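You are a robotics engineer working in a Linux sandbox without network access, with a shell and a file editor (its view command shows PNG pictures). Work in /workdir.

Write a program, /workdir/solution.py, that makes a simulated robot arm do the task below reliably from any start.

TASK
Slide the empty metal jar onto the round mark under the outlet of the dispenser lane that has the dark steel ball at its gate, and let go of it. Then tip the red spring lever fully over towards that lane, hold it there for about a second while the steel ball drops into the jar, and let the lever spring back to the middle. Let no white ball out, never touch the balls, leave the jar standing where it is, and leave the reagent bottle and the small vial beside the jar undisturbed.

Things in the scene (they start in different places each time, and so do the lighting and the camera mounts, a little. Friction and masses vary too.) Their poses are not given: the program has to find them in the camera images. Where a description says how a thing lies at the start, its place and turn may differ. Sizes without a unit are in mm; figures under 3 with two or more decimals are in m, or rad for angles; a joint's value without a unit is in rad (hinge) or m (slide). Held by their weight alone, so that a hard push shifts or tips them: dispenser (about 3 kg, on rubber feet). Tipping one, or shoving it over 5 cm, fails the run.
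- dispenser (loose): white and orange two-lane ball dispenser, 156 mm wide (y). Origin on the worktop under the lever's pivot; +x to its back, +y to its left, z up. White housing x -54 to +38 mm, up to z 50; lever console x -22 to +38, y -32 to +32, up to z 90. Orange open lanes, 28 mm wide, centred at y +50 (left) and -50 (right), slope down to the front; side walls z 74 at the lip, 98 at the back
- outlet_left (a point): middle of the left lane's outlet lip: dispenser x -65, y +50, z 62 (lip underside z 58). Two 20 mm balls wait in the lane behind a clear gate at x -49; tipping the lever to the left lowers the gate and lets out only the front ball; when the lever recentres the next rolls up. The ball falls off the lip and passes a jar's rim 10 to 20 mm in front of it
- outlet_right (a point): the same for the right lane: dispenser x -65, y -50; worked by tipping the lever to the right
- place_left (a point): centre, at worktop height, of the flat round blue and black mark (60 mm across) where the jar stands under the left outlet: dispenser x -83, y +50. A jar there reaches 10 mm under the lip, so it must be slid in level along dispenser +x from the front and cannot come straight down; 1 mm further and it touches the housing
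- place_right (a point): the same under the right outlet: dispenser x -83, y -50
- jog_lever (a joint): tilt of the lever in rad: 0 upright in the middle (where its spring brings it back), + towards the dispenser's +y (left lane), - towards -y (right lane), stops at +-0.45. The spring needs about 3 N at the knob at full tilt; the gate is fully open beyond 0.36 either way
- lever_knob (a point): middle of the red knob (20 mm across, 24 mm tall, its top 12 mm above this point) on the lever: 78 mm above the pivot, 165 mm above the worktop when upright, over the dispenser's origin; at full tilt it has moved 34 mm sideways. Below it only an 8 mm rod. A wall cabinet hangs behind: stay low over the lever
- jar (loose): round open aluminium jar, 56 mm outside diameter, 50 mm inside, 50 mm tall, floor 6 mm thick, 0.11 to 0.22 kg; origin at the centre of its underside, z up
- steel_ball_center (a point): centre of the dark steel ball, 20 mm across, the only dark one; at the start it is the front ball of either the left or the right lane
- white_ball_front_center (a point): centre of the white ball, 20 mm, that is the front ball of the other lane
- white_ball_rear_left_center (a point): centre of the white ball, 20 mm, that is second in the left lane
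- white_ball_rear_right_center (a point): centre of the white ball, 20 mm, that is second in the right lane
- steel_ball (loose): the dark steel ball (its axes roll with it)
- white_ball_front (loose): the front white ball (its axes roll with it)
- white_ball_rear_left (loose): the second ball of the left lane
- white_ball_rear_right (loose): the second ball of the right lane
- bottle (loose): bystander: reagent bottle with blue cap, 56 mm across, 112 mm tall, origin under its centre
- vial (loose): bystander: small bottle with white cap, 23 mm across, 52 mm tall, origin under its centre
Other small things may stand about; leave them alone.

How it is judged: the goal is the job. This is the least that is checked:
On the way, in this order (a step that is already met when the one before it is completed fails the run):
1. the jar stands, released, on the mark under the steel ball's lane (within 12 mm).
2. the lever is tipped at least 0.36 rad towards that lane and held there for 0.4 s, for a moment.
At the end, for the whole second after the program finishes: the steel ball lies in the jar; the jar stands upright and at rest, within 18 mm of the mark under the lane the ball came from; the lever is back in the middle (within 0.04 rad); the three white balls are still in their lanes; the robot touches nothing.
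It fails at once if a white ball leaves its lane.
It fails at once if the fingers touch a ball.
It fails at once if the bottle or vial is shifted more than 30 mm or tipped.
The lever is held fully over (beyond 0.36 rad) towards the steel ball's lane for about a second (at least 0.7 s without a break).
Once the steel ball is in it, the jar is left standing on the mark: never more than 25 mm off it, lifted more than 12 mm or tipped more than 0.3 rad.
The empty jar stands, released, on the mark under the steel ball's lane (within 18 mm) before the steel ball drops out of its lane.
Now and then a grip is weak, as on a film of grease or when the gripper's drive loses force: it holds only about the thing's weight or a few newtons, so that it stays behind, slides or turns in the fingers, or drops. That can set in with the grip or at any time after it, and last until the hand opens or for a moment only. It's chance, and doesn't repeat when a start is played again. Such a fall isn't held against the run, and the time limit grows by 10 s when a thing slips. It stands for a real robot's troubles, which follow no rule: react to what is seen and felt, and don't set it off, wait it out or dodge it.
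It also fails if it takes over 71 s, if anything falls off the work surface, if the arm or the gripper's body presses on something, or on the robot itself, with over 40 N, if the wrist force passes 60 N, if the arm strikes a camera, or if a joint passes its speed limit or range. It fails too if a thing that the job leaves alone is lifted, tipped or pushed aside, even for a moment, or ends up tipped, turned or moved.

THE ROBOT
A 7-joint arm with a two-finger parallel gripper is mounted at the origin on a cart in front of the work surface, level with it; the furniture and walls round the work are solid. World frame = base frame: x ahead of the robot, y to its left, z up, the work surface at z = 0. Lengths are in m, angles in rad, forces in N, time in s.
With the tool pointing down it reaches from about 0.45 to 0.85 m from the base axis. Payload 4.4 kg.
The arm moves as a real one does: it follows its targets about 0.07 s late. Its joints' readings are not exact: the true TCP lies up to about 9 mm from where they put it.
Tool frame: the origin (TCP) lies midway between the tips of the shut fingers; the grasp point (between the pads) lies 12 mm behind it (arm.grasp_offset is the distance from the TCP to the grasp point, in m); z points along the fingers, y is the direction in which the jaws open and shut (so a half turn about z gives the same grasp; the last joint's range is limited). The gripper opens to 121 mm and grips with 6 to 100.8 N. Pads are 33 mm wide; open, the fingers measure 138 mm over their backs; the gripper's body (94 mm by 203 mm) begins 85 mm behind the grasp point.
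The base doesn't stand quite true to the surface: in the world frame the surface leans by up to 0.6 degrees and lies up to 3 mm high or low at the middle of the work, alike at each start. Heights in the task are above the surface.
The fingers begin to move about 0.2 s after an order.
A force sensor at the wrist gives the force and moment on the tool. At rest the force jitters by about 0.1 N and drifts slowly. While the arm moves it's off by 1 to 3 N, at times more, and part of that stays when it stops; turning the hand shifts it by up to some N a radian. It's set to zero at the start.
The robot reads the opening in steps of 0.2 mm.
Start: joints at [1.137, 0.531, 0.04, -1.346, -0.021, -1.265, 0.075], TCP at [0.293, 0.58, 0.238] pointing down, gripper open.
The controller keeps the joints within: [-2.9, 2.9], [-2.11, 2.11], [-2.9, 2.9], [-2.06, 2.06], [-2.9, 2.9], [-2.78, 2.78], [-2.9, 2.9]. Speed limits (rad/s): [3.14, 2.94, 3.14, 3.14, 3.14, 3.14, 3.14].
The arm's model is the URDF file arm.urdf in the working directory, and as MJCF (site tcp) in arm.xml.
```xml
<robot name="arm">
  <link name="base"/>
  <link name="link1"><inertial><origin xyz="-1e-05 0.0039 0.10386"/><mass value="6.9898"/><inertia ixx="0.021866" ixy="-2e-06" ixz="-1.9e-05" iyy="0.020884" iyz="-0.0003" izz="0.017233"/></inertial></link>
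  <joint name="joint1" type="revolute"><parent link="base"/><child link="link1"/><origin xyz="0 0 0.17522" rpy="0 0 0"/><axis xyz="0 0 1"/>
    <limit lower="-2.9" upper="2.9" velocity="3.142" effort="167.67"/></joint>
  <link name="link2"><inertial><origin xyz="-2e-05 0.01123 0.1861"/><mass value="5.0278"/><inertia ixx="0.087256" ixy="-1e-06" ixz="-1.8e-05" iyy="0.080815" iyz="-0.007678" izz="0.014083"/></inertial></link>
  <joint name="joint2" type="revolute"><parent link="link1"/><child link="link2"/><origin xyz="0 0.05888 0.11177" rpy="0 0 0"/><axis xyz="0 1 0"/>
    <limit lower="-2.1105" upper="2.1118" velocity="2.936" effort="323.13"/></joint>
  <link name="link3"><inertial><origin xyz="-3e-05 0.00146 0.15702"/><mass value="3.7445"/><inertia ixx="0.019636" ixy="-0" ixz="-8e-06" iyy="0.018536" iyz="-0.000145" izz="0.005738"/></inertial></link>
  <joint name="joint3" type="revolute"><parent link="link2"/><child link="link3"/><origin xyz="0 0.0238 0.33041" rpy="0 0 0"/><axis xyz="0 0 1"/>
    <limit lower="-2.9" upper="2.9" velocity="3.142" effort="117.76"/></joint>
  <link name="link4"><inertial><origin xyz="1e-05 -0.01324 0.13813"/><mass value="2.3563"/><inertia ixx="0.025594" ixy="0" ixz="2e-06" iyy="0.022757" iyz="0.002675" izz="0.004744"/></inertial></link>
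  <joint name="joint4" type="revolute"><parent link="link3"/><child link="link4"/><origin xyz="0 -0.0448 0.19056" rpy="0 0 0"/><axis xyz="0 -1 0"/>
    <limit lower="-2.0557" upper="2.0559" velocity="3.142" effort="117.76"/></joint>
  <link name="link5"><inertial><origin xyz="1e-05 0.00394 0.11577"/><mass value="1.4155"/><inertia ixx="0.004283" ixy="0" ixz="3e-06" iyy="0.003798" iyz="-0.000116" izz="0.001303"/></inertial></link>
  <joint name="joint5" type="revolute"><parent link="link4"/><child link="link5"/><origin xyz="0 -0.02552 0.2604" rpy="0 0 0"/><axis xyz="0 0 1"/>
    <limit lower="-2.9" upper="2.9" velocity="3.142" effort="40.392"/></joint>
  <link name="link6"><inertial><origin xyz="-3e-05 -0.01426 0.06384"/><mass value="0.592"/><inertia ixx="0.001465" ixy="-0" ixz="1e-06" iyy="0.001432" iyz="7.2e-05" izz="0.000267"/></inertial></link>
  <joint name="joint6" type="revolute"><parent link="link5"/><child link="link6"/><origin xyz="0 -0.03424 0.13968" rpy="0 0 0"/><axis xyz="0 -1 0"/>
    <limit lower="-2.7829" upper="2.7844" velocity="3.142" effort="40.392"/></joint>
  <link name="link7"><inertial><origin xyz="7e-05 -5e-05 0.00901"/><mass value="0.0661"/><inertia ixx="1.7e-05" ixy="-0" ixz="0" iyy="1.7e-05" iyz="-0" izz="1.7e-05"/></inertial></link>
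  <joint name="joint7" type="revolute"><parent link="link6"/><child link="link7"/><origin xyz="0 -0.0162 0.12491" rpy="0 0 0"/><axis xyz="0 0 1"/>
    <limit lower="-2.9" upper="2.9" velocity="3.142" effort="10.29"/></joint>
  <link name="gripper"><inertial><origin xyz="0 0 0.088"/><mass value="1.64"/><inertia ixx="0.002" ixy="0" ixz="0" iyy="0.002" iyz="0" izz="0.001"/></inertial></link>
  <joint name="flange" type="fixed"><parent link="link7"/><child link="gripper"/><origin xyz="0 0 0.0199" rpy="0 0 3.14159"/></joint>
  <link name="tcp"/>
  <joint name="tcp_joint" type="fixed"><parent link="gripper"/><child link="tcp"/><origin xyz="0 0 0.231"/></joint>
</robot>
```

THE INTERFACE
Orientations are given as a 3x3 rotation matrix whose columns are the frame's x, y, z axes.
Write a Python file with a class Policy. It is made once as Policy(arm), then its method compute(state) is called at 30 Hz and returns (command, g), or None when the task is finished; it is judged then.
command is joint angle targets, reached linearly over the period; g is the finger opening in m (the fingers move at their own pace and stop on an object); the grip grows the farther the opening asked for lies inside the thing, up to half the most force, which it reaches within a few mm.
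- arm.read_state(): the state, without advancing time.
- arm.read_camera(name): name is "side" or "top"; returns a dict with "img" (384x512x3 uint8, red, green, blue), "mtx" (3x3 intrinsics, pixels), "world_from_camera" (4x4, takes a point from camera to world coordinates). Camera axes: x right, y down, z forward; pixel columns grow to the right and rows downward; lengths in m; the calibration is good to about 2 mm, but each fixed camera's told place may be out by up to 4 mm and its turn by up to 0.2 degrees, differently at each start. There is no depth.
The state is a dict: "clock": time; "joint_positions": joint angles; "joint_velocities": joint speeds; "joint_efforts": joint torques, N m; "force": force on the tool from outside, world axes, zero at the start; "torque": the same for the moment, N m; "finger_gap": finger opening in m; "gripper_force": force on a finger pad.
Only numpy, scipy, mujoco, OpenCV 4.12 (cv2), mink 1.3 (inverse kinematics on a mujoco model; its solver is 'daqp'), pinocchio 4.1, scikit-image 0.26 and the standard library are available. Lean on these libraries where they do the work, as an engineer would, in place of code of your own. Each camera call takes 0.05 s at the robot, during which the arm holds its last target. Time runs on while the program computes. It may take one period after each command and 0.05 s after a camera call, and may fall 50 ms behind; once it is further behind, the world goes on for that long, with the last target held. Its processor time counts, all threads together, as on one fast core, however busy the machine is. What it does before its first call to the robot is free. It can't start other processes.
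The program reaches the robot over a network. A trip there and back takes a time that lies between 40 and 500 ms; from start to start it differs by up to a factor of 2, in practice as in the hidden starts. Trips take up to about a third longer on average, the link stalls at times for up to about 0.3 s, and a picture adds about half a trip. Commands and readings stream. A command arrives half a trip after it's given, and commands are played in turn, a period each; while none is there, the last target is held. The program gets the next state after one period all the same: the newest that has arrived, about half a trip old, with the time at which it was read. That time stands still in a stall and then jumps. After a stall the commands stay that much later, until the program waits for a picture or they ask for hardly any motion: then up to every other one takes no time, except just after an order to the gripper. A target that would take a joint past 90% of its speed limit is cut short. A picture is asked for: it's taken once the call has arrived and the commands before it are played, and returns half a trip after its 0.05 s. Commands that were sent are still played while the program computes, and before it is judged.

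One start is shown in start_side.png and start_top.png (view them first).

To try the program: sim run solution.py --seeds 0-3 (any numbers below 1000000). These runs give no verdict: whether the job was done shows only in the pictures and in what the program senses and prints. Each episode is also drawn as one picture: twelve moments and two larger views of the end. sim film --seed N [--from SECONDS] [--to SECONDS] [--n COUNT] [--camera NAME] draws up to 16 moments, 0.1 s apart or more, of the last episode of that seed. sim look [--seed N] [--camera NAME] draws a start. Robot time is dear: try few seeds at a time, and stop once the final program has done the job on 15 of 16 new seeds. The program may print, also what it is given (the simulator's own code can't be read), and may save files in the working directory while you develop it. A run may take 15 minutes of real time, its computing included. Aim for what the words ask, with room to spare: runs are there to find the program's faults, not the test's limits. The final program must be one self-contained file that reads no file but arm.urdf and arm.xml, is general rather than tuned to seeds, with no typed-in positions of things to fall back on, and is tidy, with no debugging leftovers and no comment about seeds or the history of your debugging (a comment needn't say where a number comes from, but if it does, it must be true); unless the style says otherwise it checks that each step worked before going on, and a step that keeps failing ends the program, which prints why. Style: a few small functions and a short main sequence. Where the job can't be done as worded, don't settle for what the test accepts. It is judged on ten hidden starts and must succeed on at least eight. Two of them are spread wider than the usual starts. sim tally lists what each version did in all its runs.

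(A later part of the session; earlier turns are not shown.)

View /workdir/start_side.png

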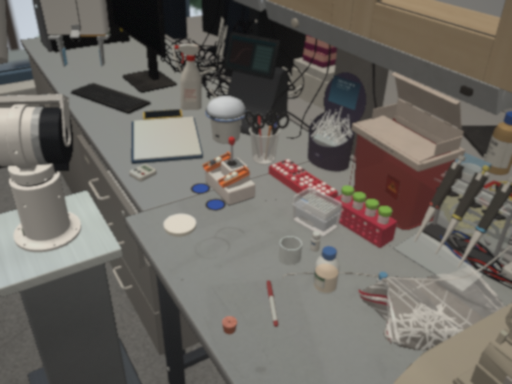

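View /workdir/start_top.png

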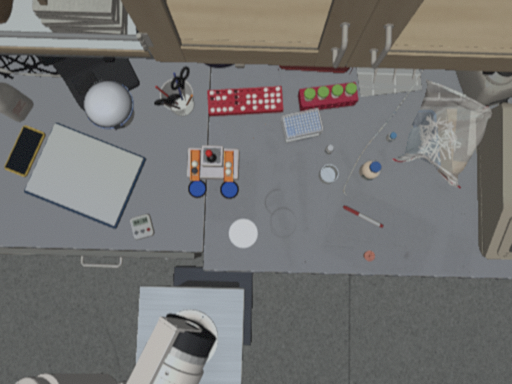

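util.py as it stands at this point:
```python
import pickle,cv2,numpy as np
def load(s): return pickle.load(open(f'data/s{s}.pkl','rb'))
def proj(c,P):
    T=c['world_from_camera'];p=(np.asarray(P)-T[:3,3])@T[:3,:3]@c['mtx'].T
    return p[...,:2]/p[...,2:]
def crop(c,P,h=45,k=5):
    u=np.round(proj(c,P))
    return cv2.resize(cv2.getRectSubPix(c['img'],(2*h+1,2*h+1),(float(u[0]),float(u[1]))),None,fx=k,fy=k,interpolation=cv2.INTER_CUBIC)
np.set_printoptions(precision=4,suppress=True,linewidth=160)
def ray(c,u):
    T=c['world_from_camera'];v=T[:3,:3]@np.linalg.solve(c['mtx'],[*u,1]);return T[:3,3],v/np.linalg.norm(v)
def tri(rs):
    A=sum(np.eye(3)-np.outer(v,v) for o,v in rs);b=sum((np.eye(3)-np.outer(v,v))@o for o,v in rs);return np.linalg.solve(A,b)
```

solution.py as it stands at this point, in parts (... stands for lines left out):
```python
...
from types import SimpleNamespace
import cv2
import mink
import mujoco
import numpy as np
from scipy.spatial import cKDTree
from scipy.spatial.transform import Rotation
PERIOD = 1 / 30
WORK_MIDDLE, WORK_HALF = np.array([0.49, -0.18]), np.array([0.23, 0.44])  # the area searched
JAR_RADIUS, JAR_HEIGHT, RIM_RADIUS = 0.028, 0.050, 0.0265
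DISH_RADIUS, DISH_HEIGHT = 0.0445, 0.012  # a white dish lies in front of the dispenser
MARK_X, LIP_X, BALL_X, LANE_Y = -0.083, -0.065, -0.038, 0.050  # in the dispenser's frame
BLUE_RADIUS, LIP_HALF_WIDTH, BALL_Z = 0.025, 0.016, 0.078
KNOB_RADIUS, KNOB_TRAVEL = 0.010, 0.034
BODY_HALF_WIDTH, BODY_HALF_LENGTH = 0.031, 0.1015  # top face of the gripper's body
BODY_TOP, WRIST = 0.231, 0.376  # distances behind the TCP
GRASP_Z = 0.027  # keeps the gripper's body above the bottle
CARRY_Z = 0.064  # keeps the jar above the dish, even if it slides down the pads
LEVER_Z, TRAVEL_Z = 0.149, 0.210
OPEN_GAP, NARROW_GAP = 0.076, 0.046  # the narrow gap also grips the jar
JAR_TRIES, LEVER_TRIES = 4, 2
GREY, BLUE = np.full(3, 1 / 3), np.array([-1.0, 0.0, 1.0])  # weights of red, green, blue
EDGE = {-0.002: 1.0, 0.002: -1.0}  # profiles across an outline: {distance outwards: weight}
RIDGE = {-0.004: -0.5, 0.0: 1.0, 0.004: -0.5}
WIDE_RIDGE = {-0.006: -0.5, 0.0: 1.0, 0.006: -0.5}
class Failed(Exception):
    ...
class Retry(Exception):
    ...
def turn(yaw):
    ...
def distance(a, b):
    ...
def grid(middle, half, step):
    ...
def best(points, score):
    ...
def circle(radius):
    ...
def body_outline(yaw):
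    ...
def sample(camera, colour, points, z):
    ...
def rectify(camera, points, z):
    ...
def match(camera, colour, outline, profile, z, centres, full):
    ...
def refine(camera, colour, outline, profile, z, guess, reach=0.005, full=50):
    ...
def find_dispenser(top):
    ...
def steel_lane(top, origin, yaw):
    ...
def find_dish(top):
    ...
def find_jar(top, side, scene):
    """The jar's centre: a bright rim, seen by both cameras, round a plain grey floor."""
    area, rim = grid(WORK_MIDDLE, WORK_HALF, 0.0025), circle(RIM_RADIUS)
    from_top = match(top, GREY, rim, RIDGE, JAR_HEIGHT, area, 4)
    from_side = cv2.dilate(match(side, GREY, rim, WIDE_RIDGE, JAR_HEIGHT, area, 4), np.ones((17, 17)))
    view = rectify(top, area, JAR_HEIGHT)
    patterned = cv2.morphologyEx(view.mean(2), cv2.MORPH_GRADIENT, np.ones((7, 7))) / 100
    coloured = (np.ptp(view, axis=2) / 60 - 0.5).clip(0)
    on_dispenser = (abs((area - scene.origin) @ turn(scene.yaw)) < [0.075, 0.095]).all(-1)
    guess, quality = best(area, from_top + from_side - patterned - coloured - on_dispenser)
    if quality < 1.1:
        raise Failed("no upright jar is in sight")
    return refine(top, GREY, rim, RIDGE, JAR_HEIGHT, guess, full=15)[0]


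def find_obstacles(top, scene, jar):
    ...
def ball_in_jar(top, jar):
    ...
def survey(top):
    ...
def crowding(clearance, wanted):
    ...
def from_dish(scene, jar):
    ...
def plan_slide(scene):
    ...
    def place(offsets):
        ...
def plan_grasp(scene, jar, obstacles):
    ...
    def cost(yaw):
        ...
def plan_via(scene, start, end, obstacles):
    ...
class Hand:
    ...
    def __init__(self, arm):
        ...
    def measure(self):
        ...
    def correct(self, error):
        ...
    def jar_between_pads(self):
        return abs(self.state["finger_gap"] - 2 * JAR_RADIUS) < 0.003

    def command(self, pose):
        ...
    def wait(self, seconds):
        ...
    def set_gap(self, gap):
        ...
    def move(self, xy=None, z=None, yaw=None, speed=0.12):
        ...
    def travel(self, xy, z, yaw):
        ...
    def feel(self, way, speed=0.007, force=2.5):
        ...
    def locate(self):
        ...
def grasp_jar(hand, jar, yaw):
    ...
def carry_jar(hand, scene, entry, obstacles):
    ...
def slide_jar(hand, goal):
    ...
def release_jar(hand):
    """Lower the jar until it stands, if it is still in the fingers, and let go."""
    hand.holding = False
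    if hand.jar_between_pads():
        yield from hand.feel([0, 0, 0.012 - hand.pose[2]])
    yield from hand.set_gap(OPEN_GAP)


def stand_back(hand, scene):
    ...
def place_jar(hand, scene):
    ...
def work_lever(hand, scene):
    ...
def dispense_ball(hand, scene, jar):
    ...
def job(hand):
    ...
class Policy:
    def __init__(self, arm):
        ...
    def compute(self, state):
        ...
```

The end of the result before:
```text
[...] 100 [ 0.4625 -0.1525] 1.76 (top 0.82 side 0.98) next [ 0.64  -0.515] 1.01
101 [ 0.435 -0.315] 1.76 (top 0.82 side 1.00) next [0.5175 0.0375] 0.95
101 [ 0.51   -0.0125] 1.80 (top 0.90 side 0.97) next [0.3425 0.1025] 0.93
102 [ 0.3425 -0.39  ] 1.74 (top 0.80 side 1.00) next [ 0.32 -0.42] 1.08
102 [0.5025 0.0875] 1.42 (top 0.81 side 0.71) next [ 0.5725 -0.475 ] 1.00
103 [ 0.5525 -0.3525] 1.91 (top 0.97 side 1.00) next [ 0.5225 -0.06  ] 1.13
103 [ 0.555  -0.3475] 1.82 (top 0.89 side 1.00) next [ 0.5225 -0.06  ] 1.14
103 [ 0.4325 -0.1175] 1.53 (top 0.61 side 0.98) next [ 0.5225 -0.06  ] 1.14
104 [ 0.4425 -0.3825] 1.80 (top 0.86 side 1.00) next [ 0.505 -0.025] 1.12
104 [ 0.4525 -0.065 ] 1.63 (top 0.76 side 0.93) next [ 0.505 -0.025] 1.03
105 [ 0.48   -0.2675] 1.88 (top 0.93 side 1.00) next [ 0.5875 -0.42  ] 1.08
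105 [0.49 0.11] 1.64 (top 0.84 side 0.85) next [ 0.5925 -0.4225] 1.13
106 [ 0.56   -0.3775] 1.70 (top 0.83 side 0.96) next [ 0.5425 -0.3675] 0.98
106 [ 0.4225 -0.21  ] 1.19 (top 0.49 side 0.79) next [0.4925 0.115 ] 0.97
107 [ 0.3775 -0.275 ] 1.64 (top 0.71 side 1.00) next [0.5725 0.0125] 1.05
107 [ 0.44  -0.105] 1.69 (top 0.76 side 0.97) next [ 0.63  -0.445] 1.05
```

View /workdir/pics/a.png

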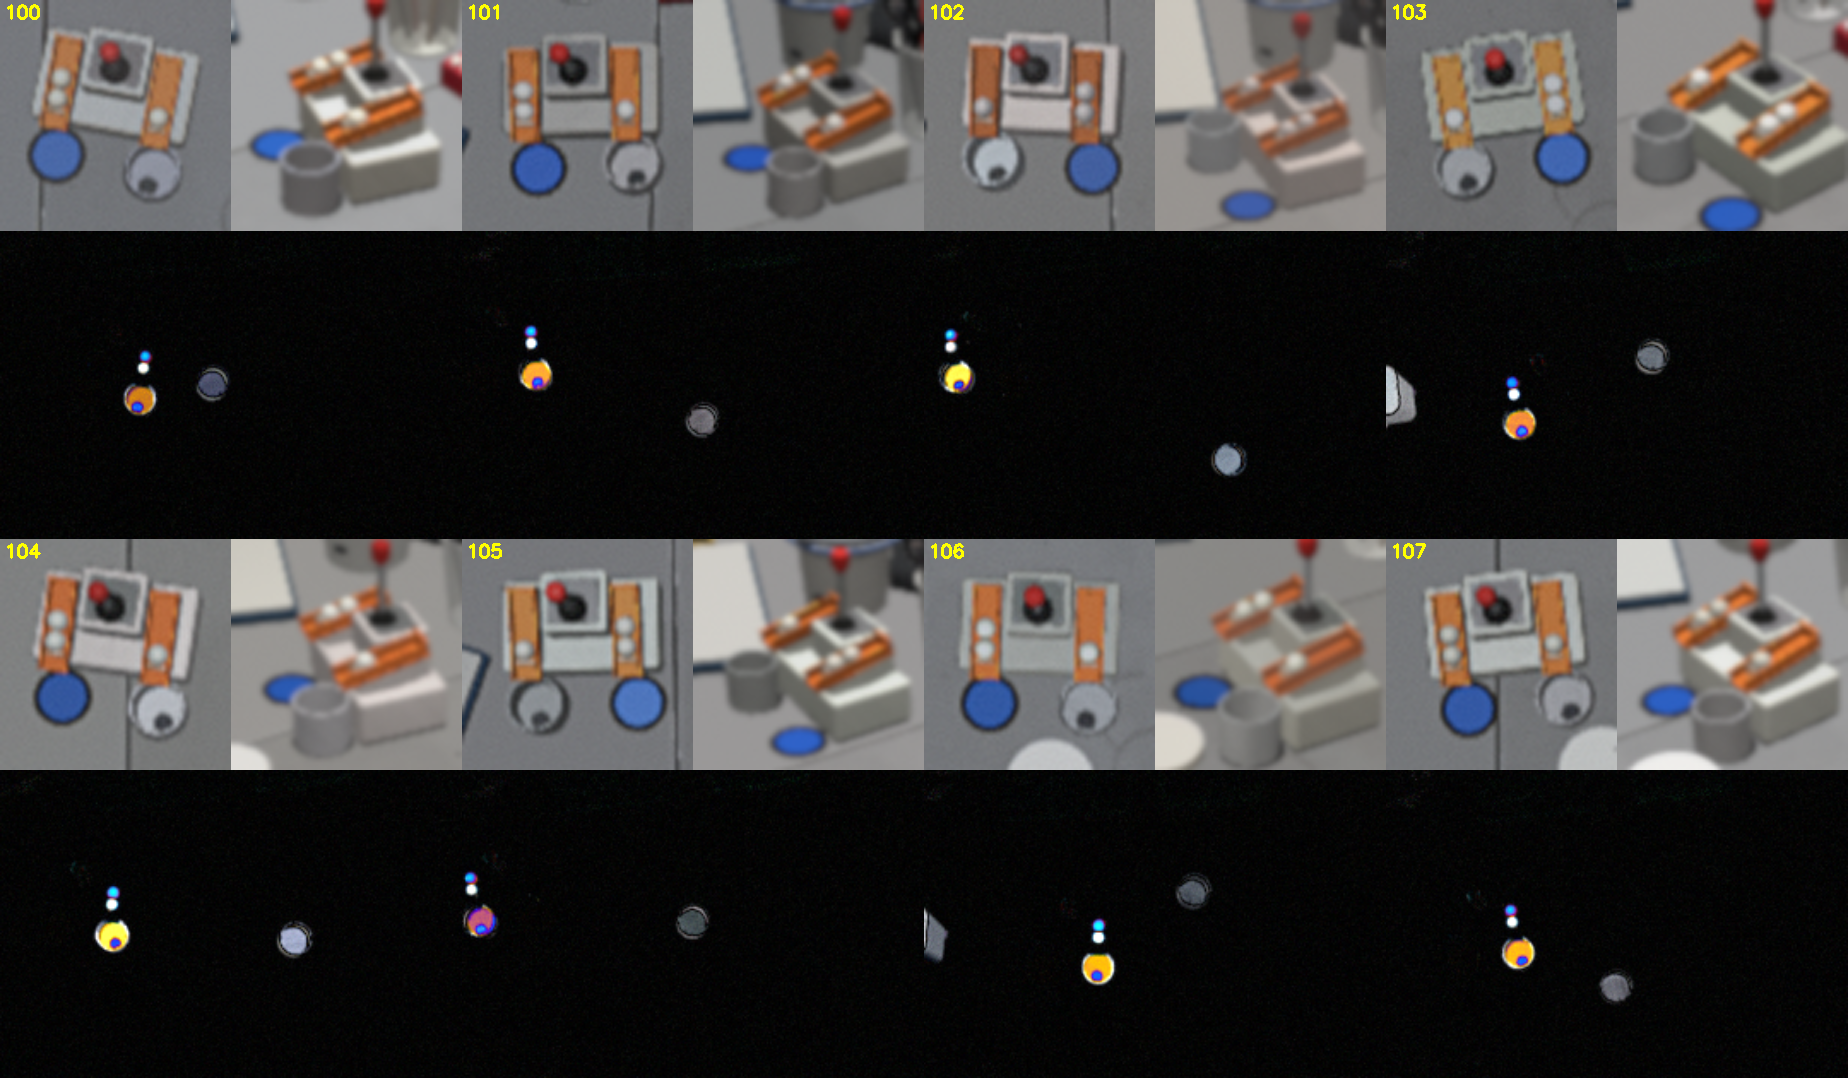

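```bash
cd /workdir; python3 - <<'E'
from util import *; from solution import *
ims=[]
for s in (102,104,106,9,7,103,100,107):
    R=pickle.load(open(f'data/r{s}.pkl','rb'));n,t,p,c=R['pics'][3]
    g=grid(p[:2],.018,.00072);sc=match(c,GREY,body_outline(p[3]),EDGE,p[2]+BODY_TOP,g,30);b,q=best(g,sc)
    print(s,q,'alt y',sc[abs(g[...,1]-b[1])>.005].max(),'alt x',sc[abs(g[...,0]-b[0])>.005].max())
    im=np.ascontiguousarray(rectify(c,grid(b,[.11,.14],.000625),p[2]+BODY_TOP)[::-1,::-1])
    for x,y in body_outline(p[3])[0]: cv2.circle(im,(int(224-y/.000625),int(176-x/.000625)),1,(255,0,0))
    ims.append(im)
cv2.imwrite('pics/a.png',np.vstack([np.hstack(ims[:4]),np.hstack(ims[4:])])[...,::-1])
L=np.array(pickle.load(open('data/r103.pkl','rb'))['log']);np.set_printoptions(precision=1,threshold=99999)
print(L[(L[:,0]>10.6)&(L[:,0]<14)][::3])
E
```

View /workdir/pics/a.png

```text
102 0.4081435 alt y 0.28983793 alt x 0.18410163
104 0.48629668 alt y 0.31425396 alt x 0.2398524
106 0.42829868 alt y 0.3053668 alt x 0.24768996
9 0.62542033 alt y 0.24410126 alt x 0.53876746
7 0.5066514 alt y 0.3240904 alt x 0.23108748
103 0.58162624 alt y 0.3152217 alt x 0.32242674
100 0.5033853 alt y 0.33784688 alt x 0.29000375
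107 0.651014 alt y 0.47534305 alt x 0.3778692
[[  10.6  552.5 -353.3   27.   552.3 -353.2   26.8   -0.5   -0.2   -0.2   76.     0. ]
 [  10.7  552.5 -353.3   27.   552.3 -353.2   26.7   -0.3   -0.1   -0.1   76.     0. ]
 [  10.8  552.5 -353.3   27.   552.4 -353.2   26.7   -0.4   -0.2    0.1   74.8    0. ]
 [  10.9  552.5 -353.3   27.   552.4 -353.2   26.7   -0.2   -0.3    0.2   64.6    0. ]
 [  11.   552.5 -353.3   27.   552.3 -353.3   26.7   -0.6    0.     1.5   54.4   50.4]
 [  11.1  552.5 -353.3   27.   552.3 -353.3   26.7   -0.3   -0.2   -0.2   54.4   50.4]
 [  11.2  552.5 -353.3   27.   552.3 -353.3   26.7   -0.4   -0.4   -0.8   54.4   50.4]
 [  11.4  552.5 -353.3   28.2  552.4 -353.3   26.8   -0.2   -0.1   -1.3   54.4   50.4]
 [  11.5  552.5 -353.3   34.4  552.4 -353.3   26.9   -0.3   -0.3   -1.4   54.4   50.4]
 [  11.6  552.5 -353.3   43.8  552.2 -353.3   27.9   -0.2   -0.1   -2.7   54.4   50.4]
 [  11.7  552.5 -353.3   53.7  551.3 -353.    33.9   -0.7   -0.3   -2.7   54.4   28.3]
 [  11.8  552.5 -353.3   53.7  552.  -353.3   44.5   -0.4   -0.3   -1.3   54.4   12.3]
 [  11.9  552.5 -353.3   53.7  553.1 -354.    54.8   -0.1   -0.3    0.8   54.2   12.1]
 [  12.   552.5 -353.3   53.7  553.7 -354.3   56.3   -0.1   -0.5    0.1   47.2    0. ]
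 [  12.1  552.5 -353.3   53.7  553.4 -354.    55.2   -0.1   -0.4   -0.4   46.2    0. ]
 [  12.2  552.5 -353.3   53.   553.1 -353.8   54.3   -0.2   -0.1   -0.    46.     0. ]
 [  12.3  552.5 -353.3   52.3  552.7 -353.5   53.9   -0.3   -0.1   -0.    46.     0. ]
 [  12.4  552.5 -353.3   51.6  552.2 -353.3   53.2   -0.2   -0.2    0.    46.     0. ]
 [  12.5  552.5 -353.3   50.9  552.1 -353.2   52.6   -0.1    0.     0.1   46.     0. ]
 [  12.6  552.5 -353.3   50.2  552.3 -353.2   51.7   -0.2   -0.1   -0.1   46.     0. ]
 [  12.7  552.5 -353.3   49.5  552.3 -353.2   51.    -0.2   -0.1   -0.1   46.     0. ]
 [  12.8  552.5 -353.3   48.8  552.4 -353.2   50.3   -0.1   -0.5   -0.2   46.     0. ]
 [  12.9  552.5 -353.3   49.   552.5 -353.2   50.    -1.6   -0.     6.6   46.     3.3]
 [  13.   552.5 -353.3   49.   552.6 -353.2   49.9   -2.2    0.7   10.4   46.     5.3]
 [  13.1  552.5 -353.3   49.   552.6 -353.3   49.9   -2.4    0.9   10.5   46.     5.2]
 [  13.2  552.5 -353.3   49.   552.7 -353.3   49.9   -2.2   -0.3    8.2   46.7    4.1]
 [  13.3  552.5 -353.3   49.   553.  -353.6   49.6   -0.3   -1.3    0.7   58.6    0.4]
 [  13.4  552.5 -353.3   49.   552.6 -353.2   49.    -0.1    0.    -0.1   71.9    0. ]
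 [  13.5  552.5 -353.3   49.   552.4 -353.1   48.7   -0.4   -0.1    0.1   75.5    0. ]
 [  13.6  552.5 -353.3   49.   552.4 -353.1   48.7   -0.3   -0.4   -0.    76.     0. ]
 [  13.7  552.5 -353.3   50.6  552.4 -353.1   48.7   -0.2   -0.2    0.1   76.     0. ]
 [  13.8  552.5 -353.3   58.5  552.4 -353.1   48.7   -0.4   -0.2   -0.    76.     0. ]
 [  13.9  552.5 -353.3   72.6  552.  -352.9   49.2   -0.1   -0.5   -1.6   76.     0. ]
 [  14.   552.5 -353.3   91.6  550.9 -352.4   55.1   -1.     0.    -2.    76.     0. ]]
```

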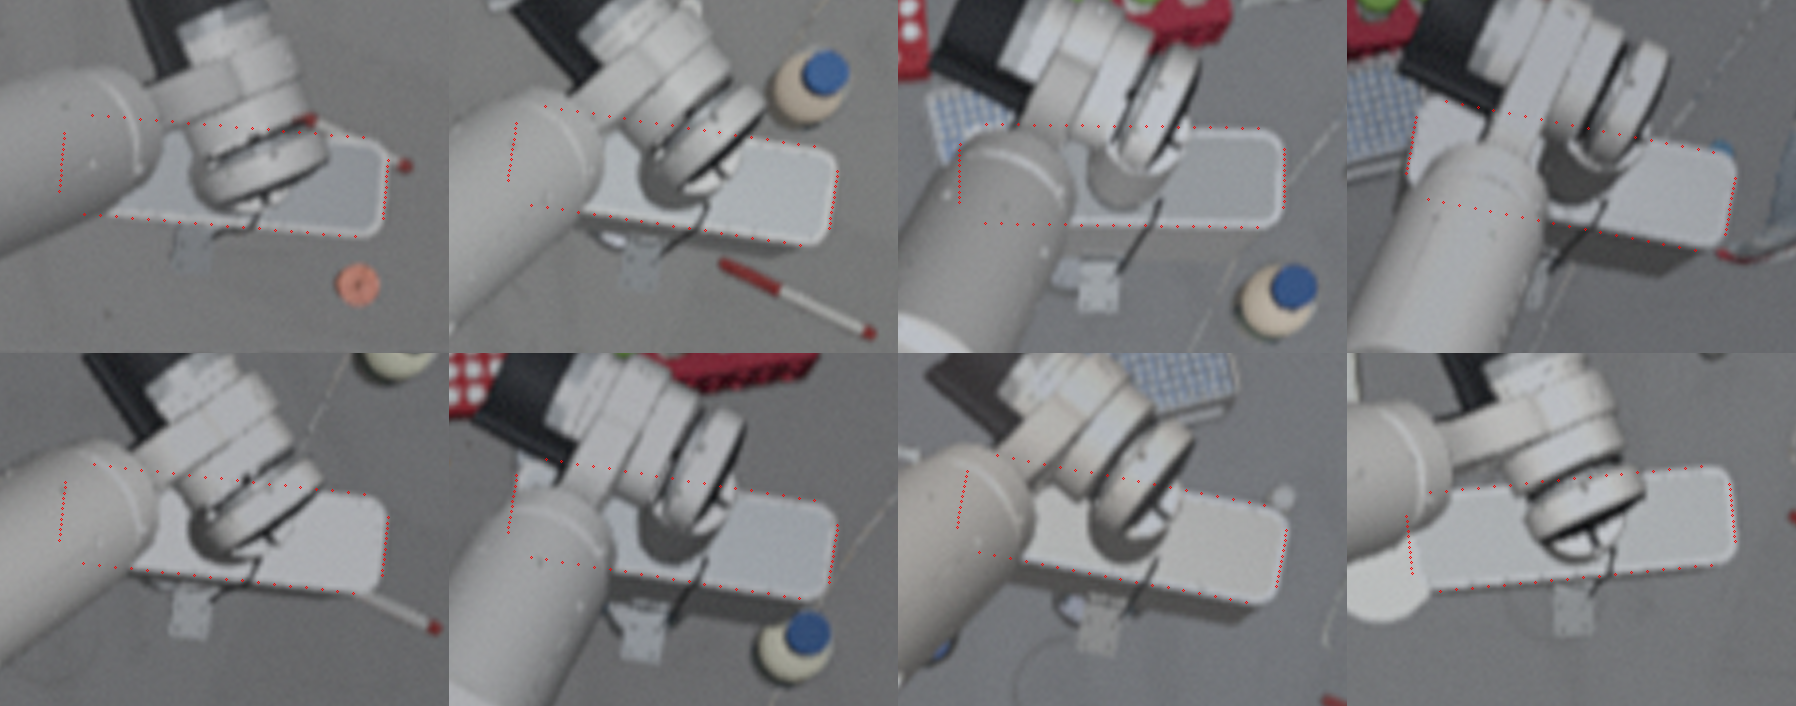

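```bash
cd /workdir; python3 - <<'E'
s=open('solution.py').read()
def rep(a,b):
    global s
    assert s.count(a)==1,a
    s=s.replace(a,b)
rep("2 * JAR_RADIUS) < 0.003","2 * JAR_RADIUS) < 0.005")
rep("""        yield from hand.feel([0, 0, 0.012 - hand.pose[2]])
""","""        yield from hand.feel([0, 0, 0.008 - hand.pose[2]])
    if not hand.jar_between_pads():  # do not drag it by the rim while opening
        yield from hand.move(z=hand.pose[2] + 0.005)
""")
rep("""    guess, quality = best(area, from_top + from_side - patterned""","""    on_mark = 0.3 * (distance(area, scene.mark) < 0.010)  # the rim shows less well under the lip
    guess, quality = best(area, from_top + from_side + on_mark - patterned""")
open('solution.py','w').write(s)
from util import *; import solution as S
e=[]
for s in [2,3,4,5,7,8,9,10,*range(100,108)]:
    R=pickle.load(open(f'data/r{s}.pkl','rb'));P=R['pics']
    e.append([S.distance(S.find_jar(P[1][3],P[2][3],R['survey']),P[3][2][:2]),S.distance(S.find_jar(P[-4][3],P[-3][3],R['survey']),R['find_jar'])])
print(np.max(e,0))
E
cat > sheet.py <<'E'
import cv2,numpy as np,re,sys
ims=[]
for s,f in re.findall(r'seed (\d+) drawn, picture: (\S+)',open(sys.argv[1]).read()):
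    i=cv2.imread(f);im=cv2.resize(i[790:990,160:480],None,fx=2,fy=2,interpolation=cv2.INTER_CUBIC);cv2.putText(im,s,(4,390),0,.8,(0,255,255),2)
    d=cv2.resize(cv2.absdiff(i[90:190,100:260],i[540:640,1000:1160]).clip(0,85)*3,(320,200))
    ims.append(np.hstack([im,np.vstack([d,cv2.resize(i[855:1055,800:1120],(320,200))])]))
cv2.imwrite('pics/a.png',np.vstack([np.hstack(ims[i:i+2]) for i in range(0,len(ims),2)]))
E
sim run solution.py --seeds 200-207 --film | tee f1.log; python3 sheet.py f1.log
```

View /workdir/pics/a.png

```text
[0.0001 0.    ]
seed 200: ran (57.23 s, 1.18 s of it while the program computed)
  peaks (forces smoothed over 0.04 s; joint_speed as a share of its limit): {'wrist_N': 17.55, 'joint_speed': 0.47}
  printed:
    Looking again: the grip on the jar failed.
    Done: the steel ball is in the jar.
seed 201: ran (42.0 s, 0.91 s of it while the program computed)
  peaks (forces smoothed over 0.04 s; joint_speed as a share of its limit): {'wrist_N': 21.68, 'joint_speed': 0.45}
  printed:
    Done: the steel ball is in the jar.
seed 202: ran (42.98 s, 0.94 s of it while the program computed)
  peaks (forces smoothed over 0.04 s; joint_speed as a share of its limit): {'wrist_N': 12.79, 'joint_speed': 0.52}
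  printed:
    Done: the steel ball is in the jar.
seed 203: ran (57.65 s, 1.26 s of it while the program computed)
  peaks (forces smoothed over 0.04 s; joint_speed as a share of its limit): {'wrist_N': 21.7, 'joint_speed': 0.41}
  printed:
    Looking again: the grip on the jar failed.
    Done: the steel ball is in the jar.
seed 204: ran (44.65 s, 0.68 s of it while the program computed)
  peaks (forces smoothed over 0.04 s; joint_speed as a share of its limit): {'wrist_N': 15.94, 'joint_speed': 0.6}
  printed:
    Done: the steel ball is in the jar.
seed 205: ran (42.46 s, 0.92 s of it while the program computed)
  peaks (forces smoothed over 0.04 s; joint_speed as a share of its limit): {'wrist_N': 16.42, 'joint_speed': 0.4}
  printed:
    Done: the steel ball is in the jar.
seed 206: ran (43.53 s, 0.9 s of it while the program computed)
  peaks (forces smoothed over 0.04 s; joint_speed as a share of its limit): {'wrist_N': 17.04, 'joint_speed': 0.51}
  printed:
    Done: the steel ball is in the jar.
seed 207: ran (45.07 s, 0.8 s of it while the program computed)
  peaks (forces smoothed over 0.04 s; joint_speed as a share of its limit): {'wrist_N': 16.39, 'joint_speed': 0.53}
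  printed:
    Done: the steel ball is in the jar.
seed 200 drawn, picture: /workdir/pics/film_41_200.png
seed 201 drawn, picture: /workdir/pics/film_41_201.png
seed 202 drawn, picture: /workdir/pics/film_41_202.png
seed 203 drawn, picture: /workdir/pics/film_41_203.png
seed 204 drawn, picture: /workdir/pics/film_41_204.png
seed 205 drawn, picture: /workdir/pics/film_41_205.png
seed 206 drawn, picture: /workdir/pics/film_41_206.png
seed 207 drawn, picture: /workdir/pics/film_41_207.png
8 run
```

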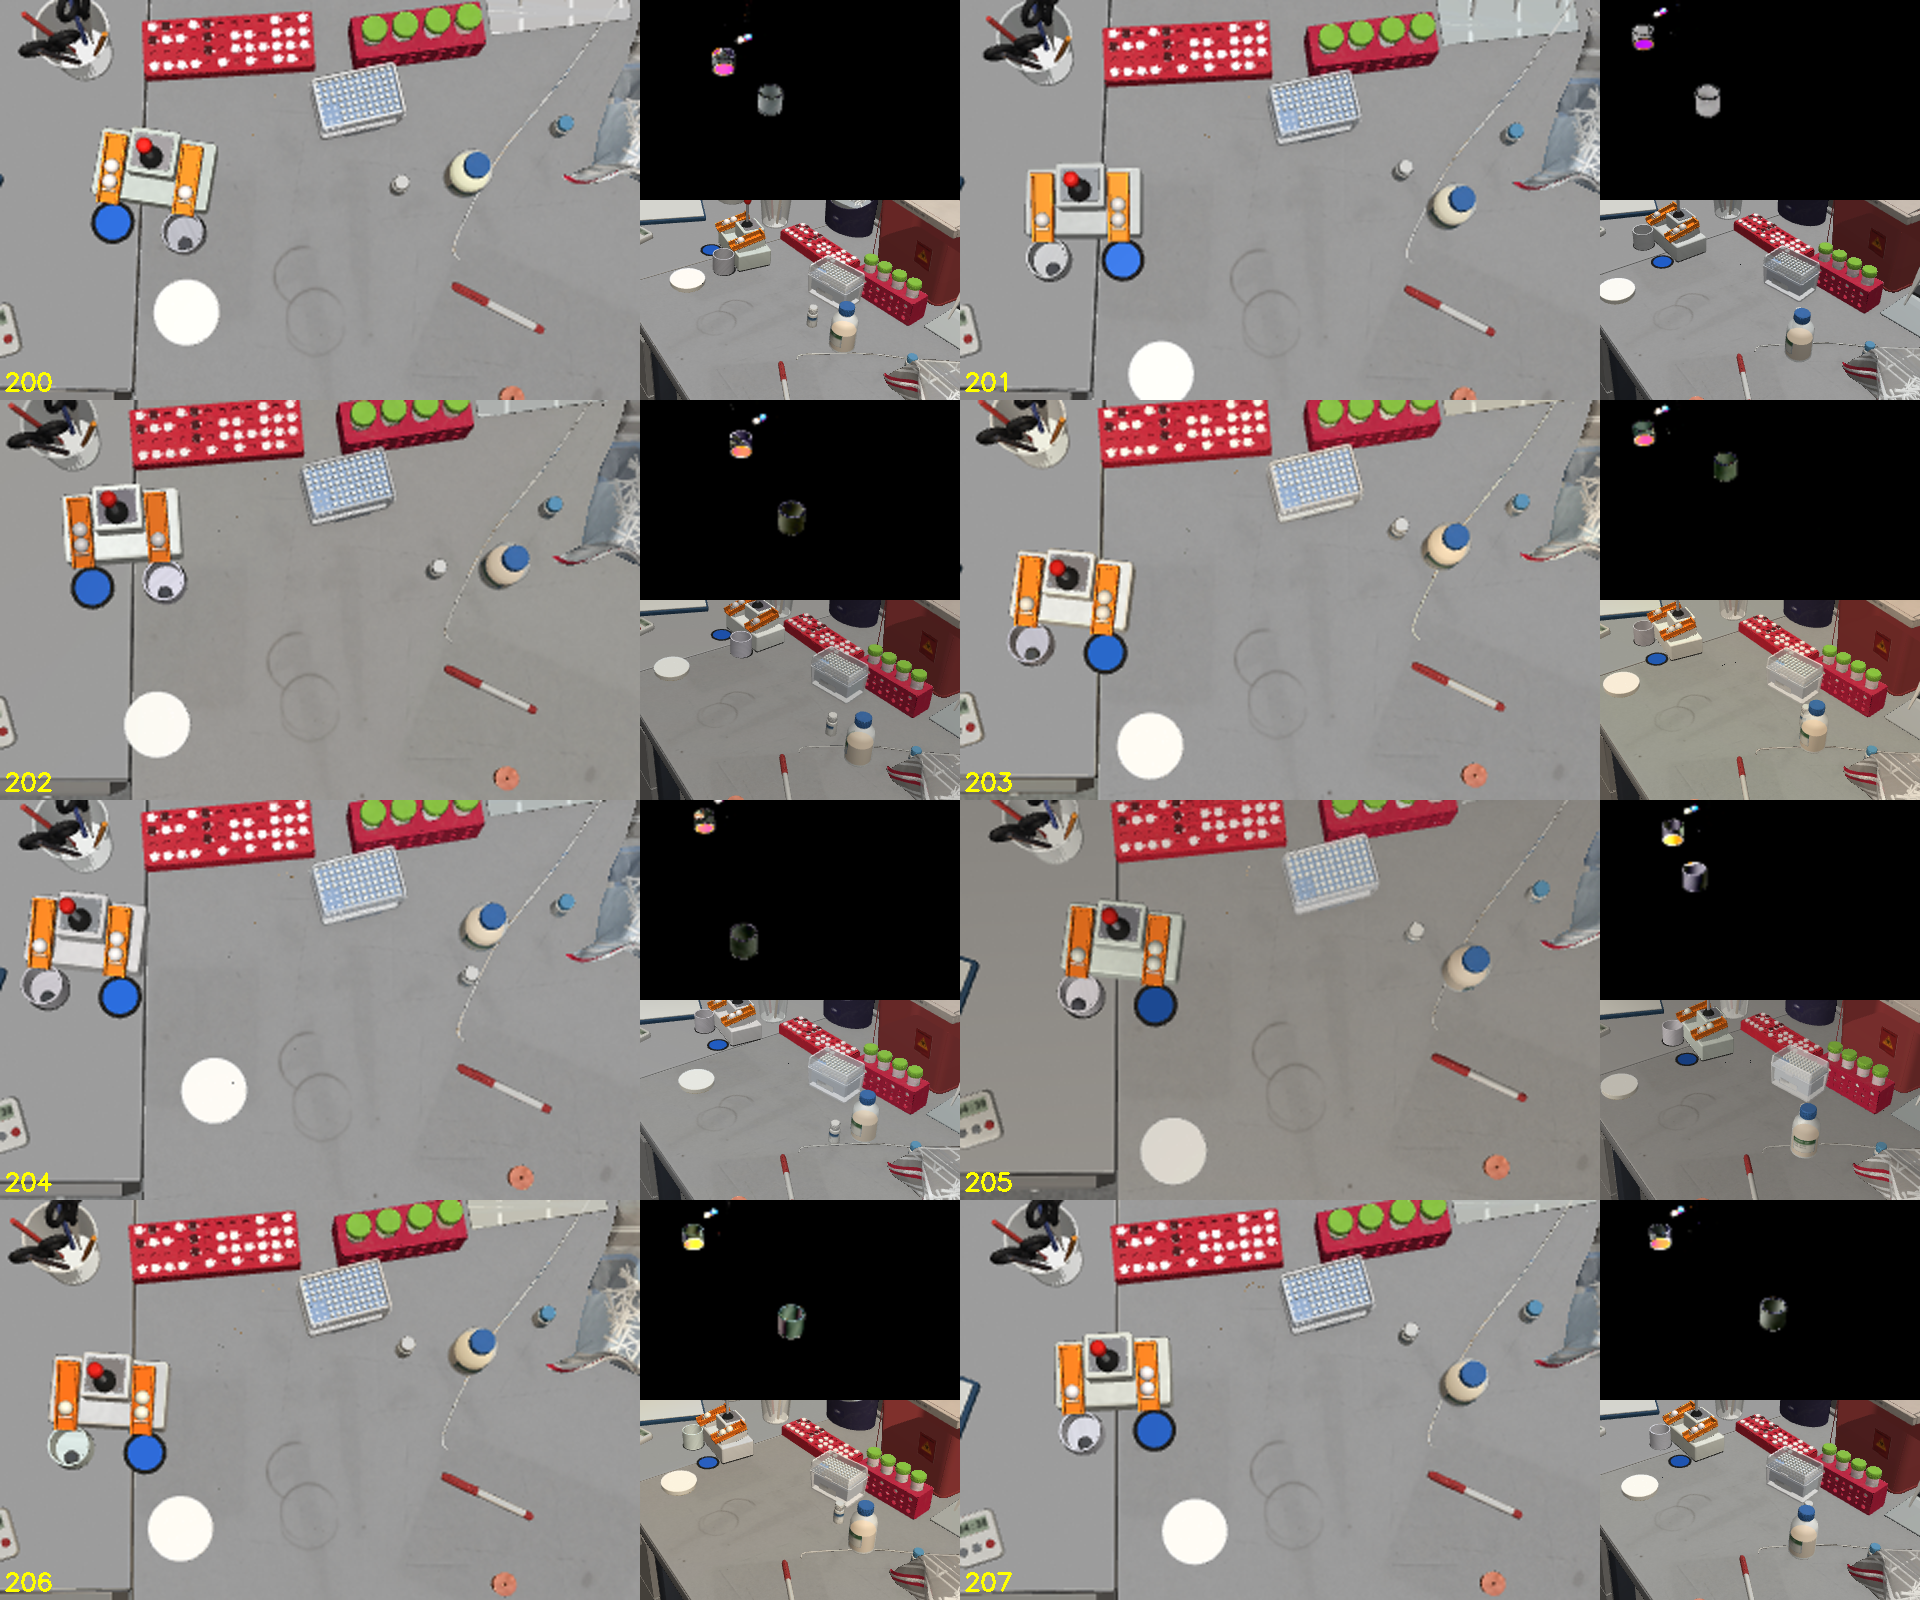

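```bash
cd /workdir; sim run solution.py --seeds 208-215 --film | tee f2.log; python3 sheet.py f2.log; sim tally | tail -15
```

View /workdir/pics/a.png

```text
seed 208: ran (46.31 s, 0.76 s of it while the program computed)
  peaks (forces smoothed over 0.04 s; joint_speed as a share of its limit): {'wrist_N': 18.05, 'joint_speed': 0.44}
  printed:
    Done: the steel ball is in the jar.
seed 209: ran (41.5 s, 0.73 s of it while the program computed)
  peaks (forces smoothed over 0.04 s; joint_speed as a share of its limit): {'wrist_N': 19.47, 'joint_speed': 0.51}
  printed:
    Done: the steel ball is in the jar.
seed 210: ran (39.37 s, 0.89 s of it while the program computed)
  peaks (forces smoothed over 0.04 s; joint_speed as a share of its limit): {'wrist_N': 17.44, 'joint_speed': 0.44}
  printed:
    Done: the steel ball is in the jar.
seed 211: ran (40.88 s, 0.78 s of it while the program computed)
  peaks (forces smoothed over 0.04 s; joint_speed as a share of its limit): {'wrist_N': 17.23, 'joint_speed': 0.48}
  printed:
    Done: the steel ball is in the jar.
seed 212: ran (40.21 s, 0.88 s of it while the program computed)
  peaks (forces smoothed over 0.04 s; joint_speed as a share of its limit): {'wrist_N': 19.58, 'joint_speed': 0.45}
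  printed:
    Done: the steel ball is in the jar.
seed 213: ran (44.23 s, 0.61 s of it while the program computed)
  peaks (forces smoothed over 0.04 s; joint_speed as a share of its limit): {'wrist_N': 11.2, 'joint_speed': 0.51}
  printed:
    Done: the steel ball is in the jar.
seed 214: ran (38.83 s, 0.67 s of it while the program computed)
  peaks (forces smoothed over 0.04 s; joint_speed as a share of its limit): {'wrist_N': 14.87, 'joint_speed': 0.48}
  printed:
    Done: the steel ball is in the jar.
seed 215: ran (38.38 s, 0.63 s of it while the program computed)
  peaks (forces smoothed over 0.04 s; joint_speed as a share of its limit): {'wrist_N': 13.5, 'joint_speed': 0.47}
  printed:
    Done: the steel ball is in the jar.
seed 208 drawn, picture: /workdir/pics/film_49_208.png
seed 209 drawn, picture: /workdir/pics/film_49_209.png
seed 210 drawn, picture: /workdir/pics/film_49_210.png
seed 211 drawn, picture: /workdir/pics/film_49_211.png
seed 212 drawn, picture: /workdir/pics/film_49_212.png
seed 213 drawn, picture: /workdir/pics/film_49_213.png
seed 214 drawn, picture: /workdir/pics/film_49_214.png
seed 215 drawn, picture: /workdir/pics/film_49_215.png
8 run
version 1, grab.py: 16 runs, on seeds 0-15; peak wrist force 0 N, highest fall 0 mm, largest shift of a thing to be left alone 0 mm
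version 2, probe.py: 1 runs, on seeds 10; peak wrist force 18 N, highest fall 0 mm, largest shift of a thing to be left alone 0 mm
version 3, dbg.py: 2 runs, on seeds 2-3; peak wrist force 26 N, highest fall 60 mm, largest shift of a thing to be left alone 0 mm
version 4, dbg.py: 4 runs, on seeds 7-10; peak wrist force 24 N, highest fall 60 mm, largest shift of a thing to be left alone 0 mm
version 5, dbg.py: 2 runs, on seeds 4-5; peak wrist force 30 N, highest fall 51 mm, largest shift of a thing to be left alone 0 mm
version 6, dbg.py: 8 runs, on seeds 100-107; peak wrist force 20 N, highest fall 62 mm, largest shift of a thing to be left alone 0 mm
version 7, solution.py as it stands: 16 runs, on seeds 200-215; peak wrist force 22 N, highest fall 62 mm, largest shift of a thing to be left alone 0 mm
```

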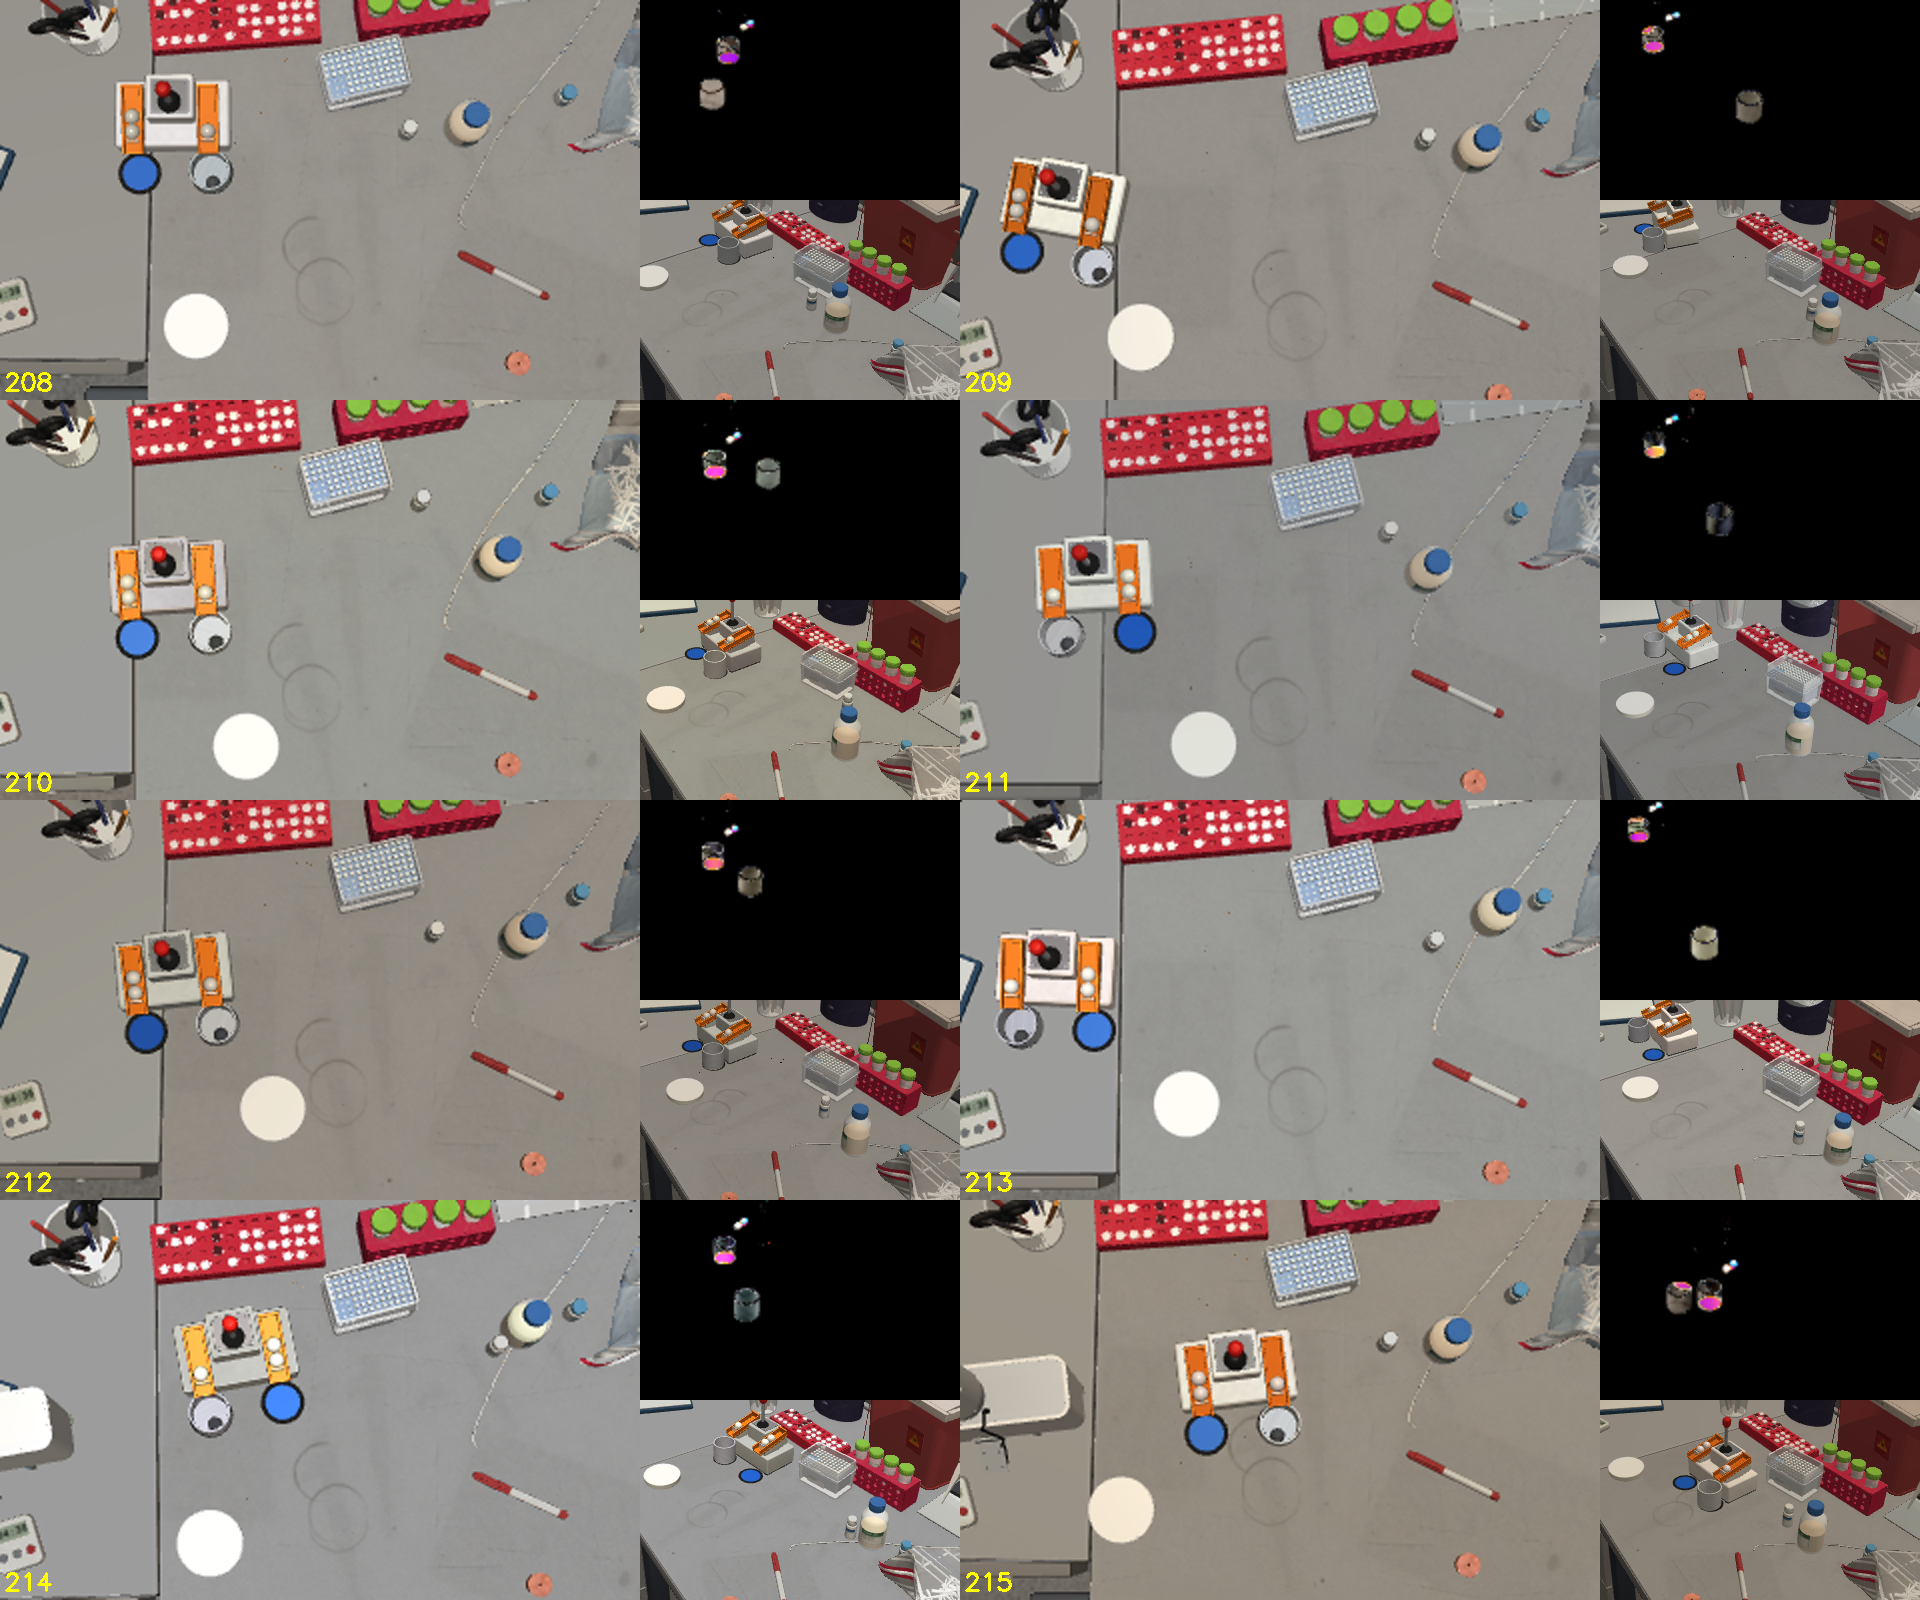

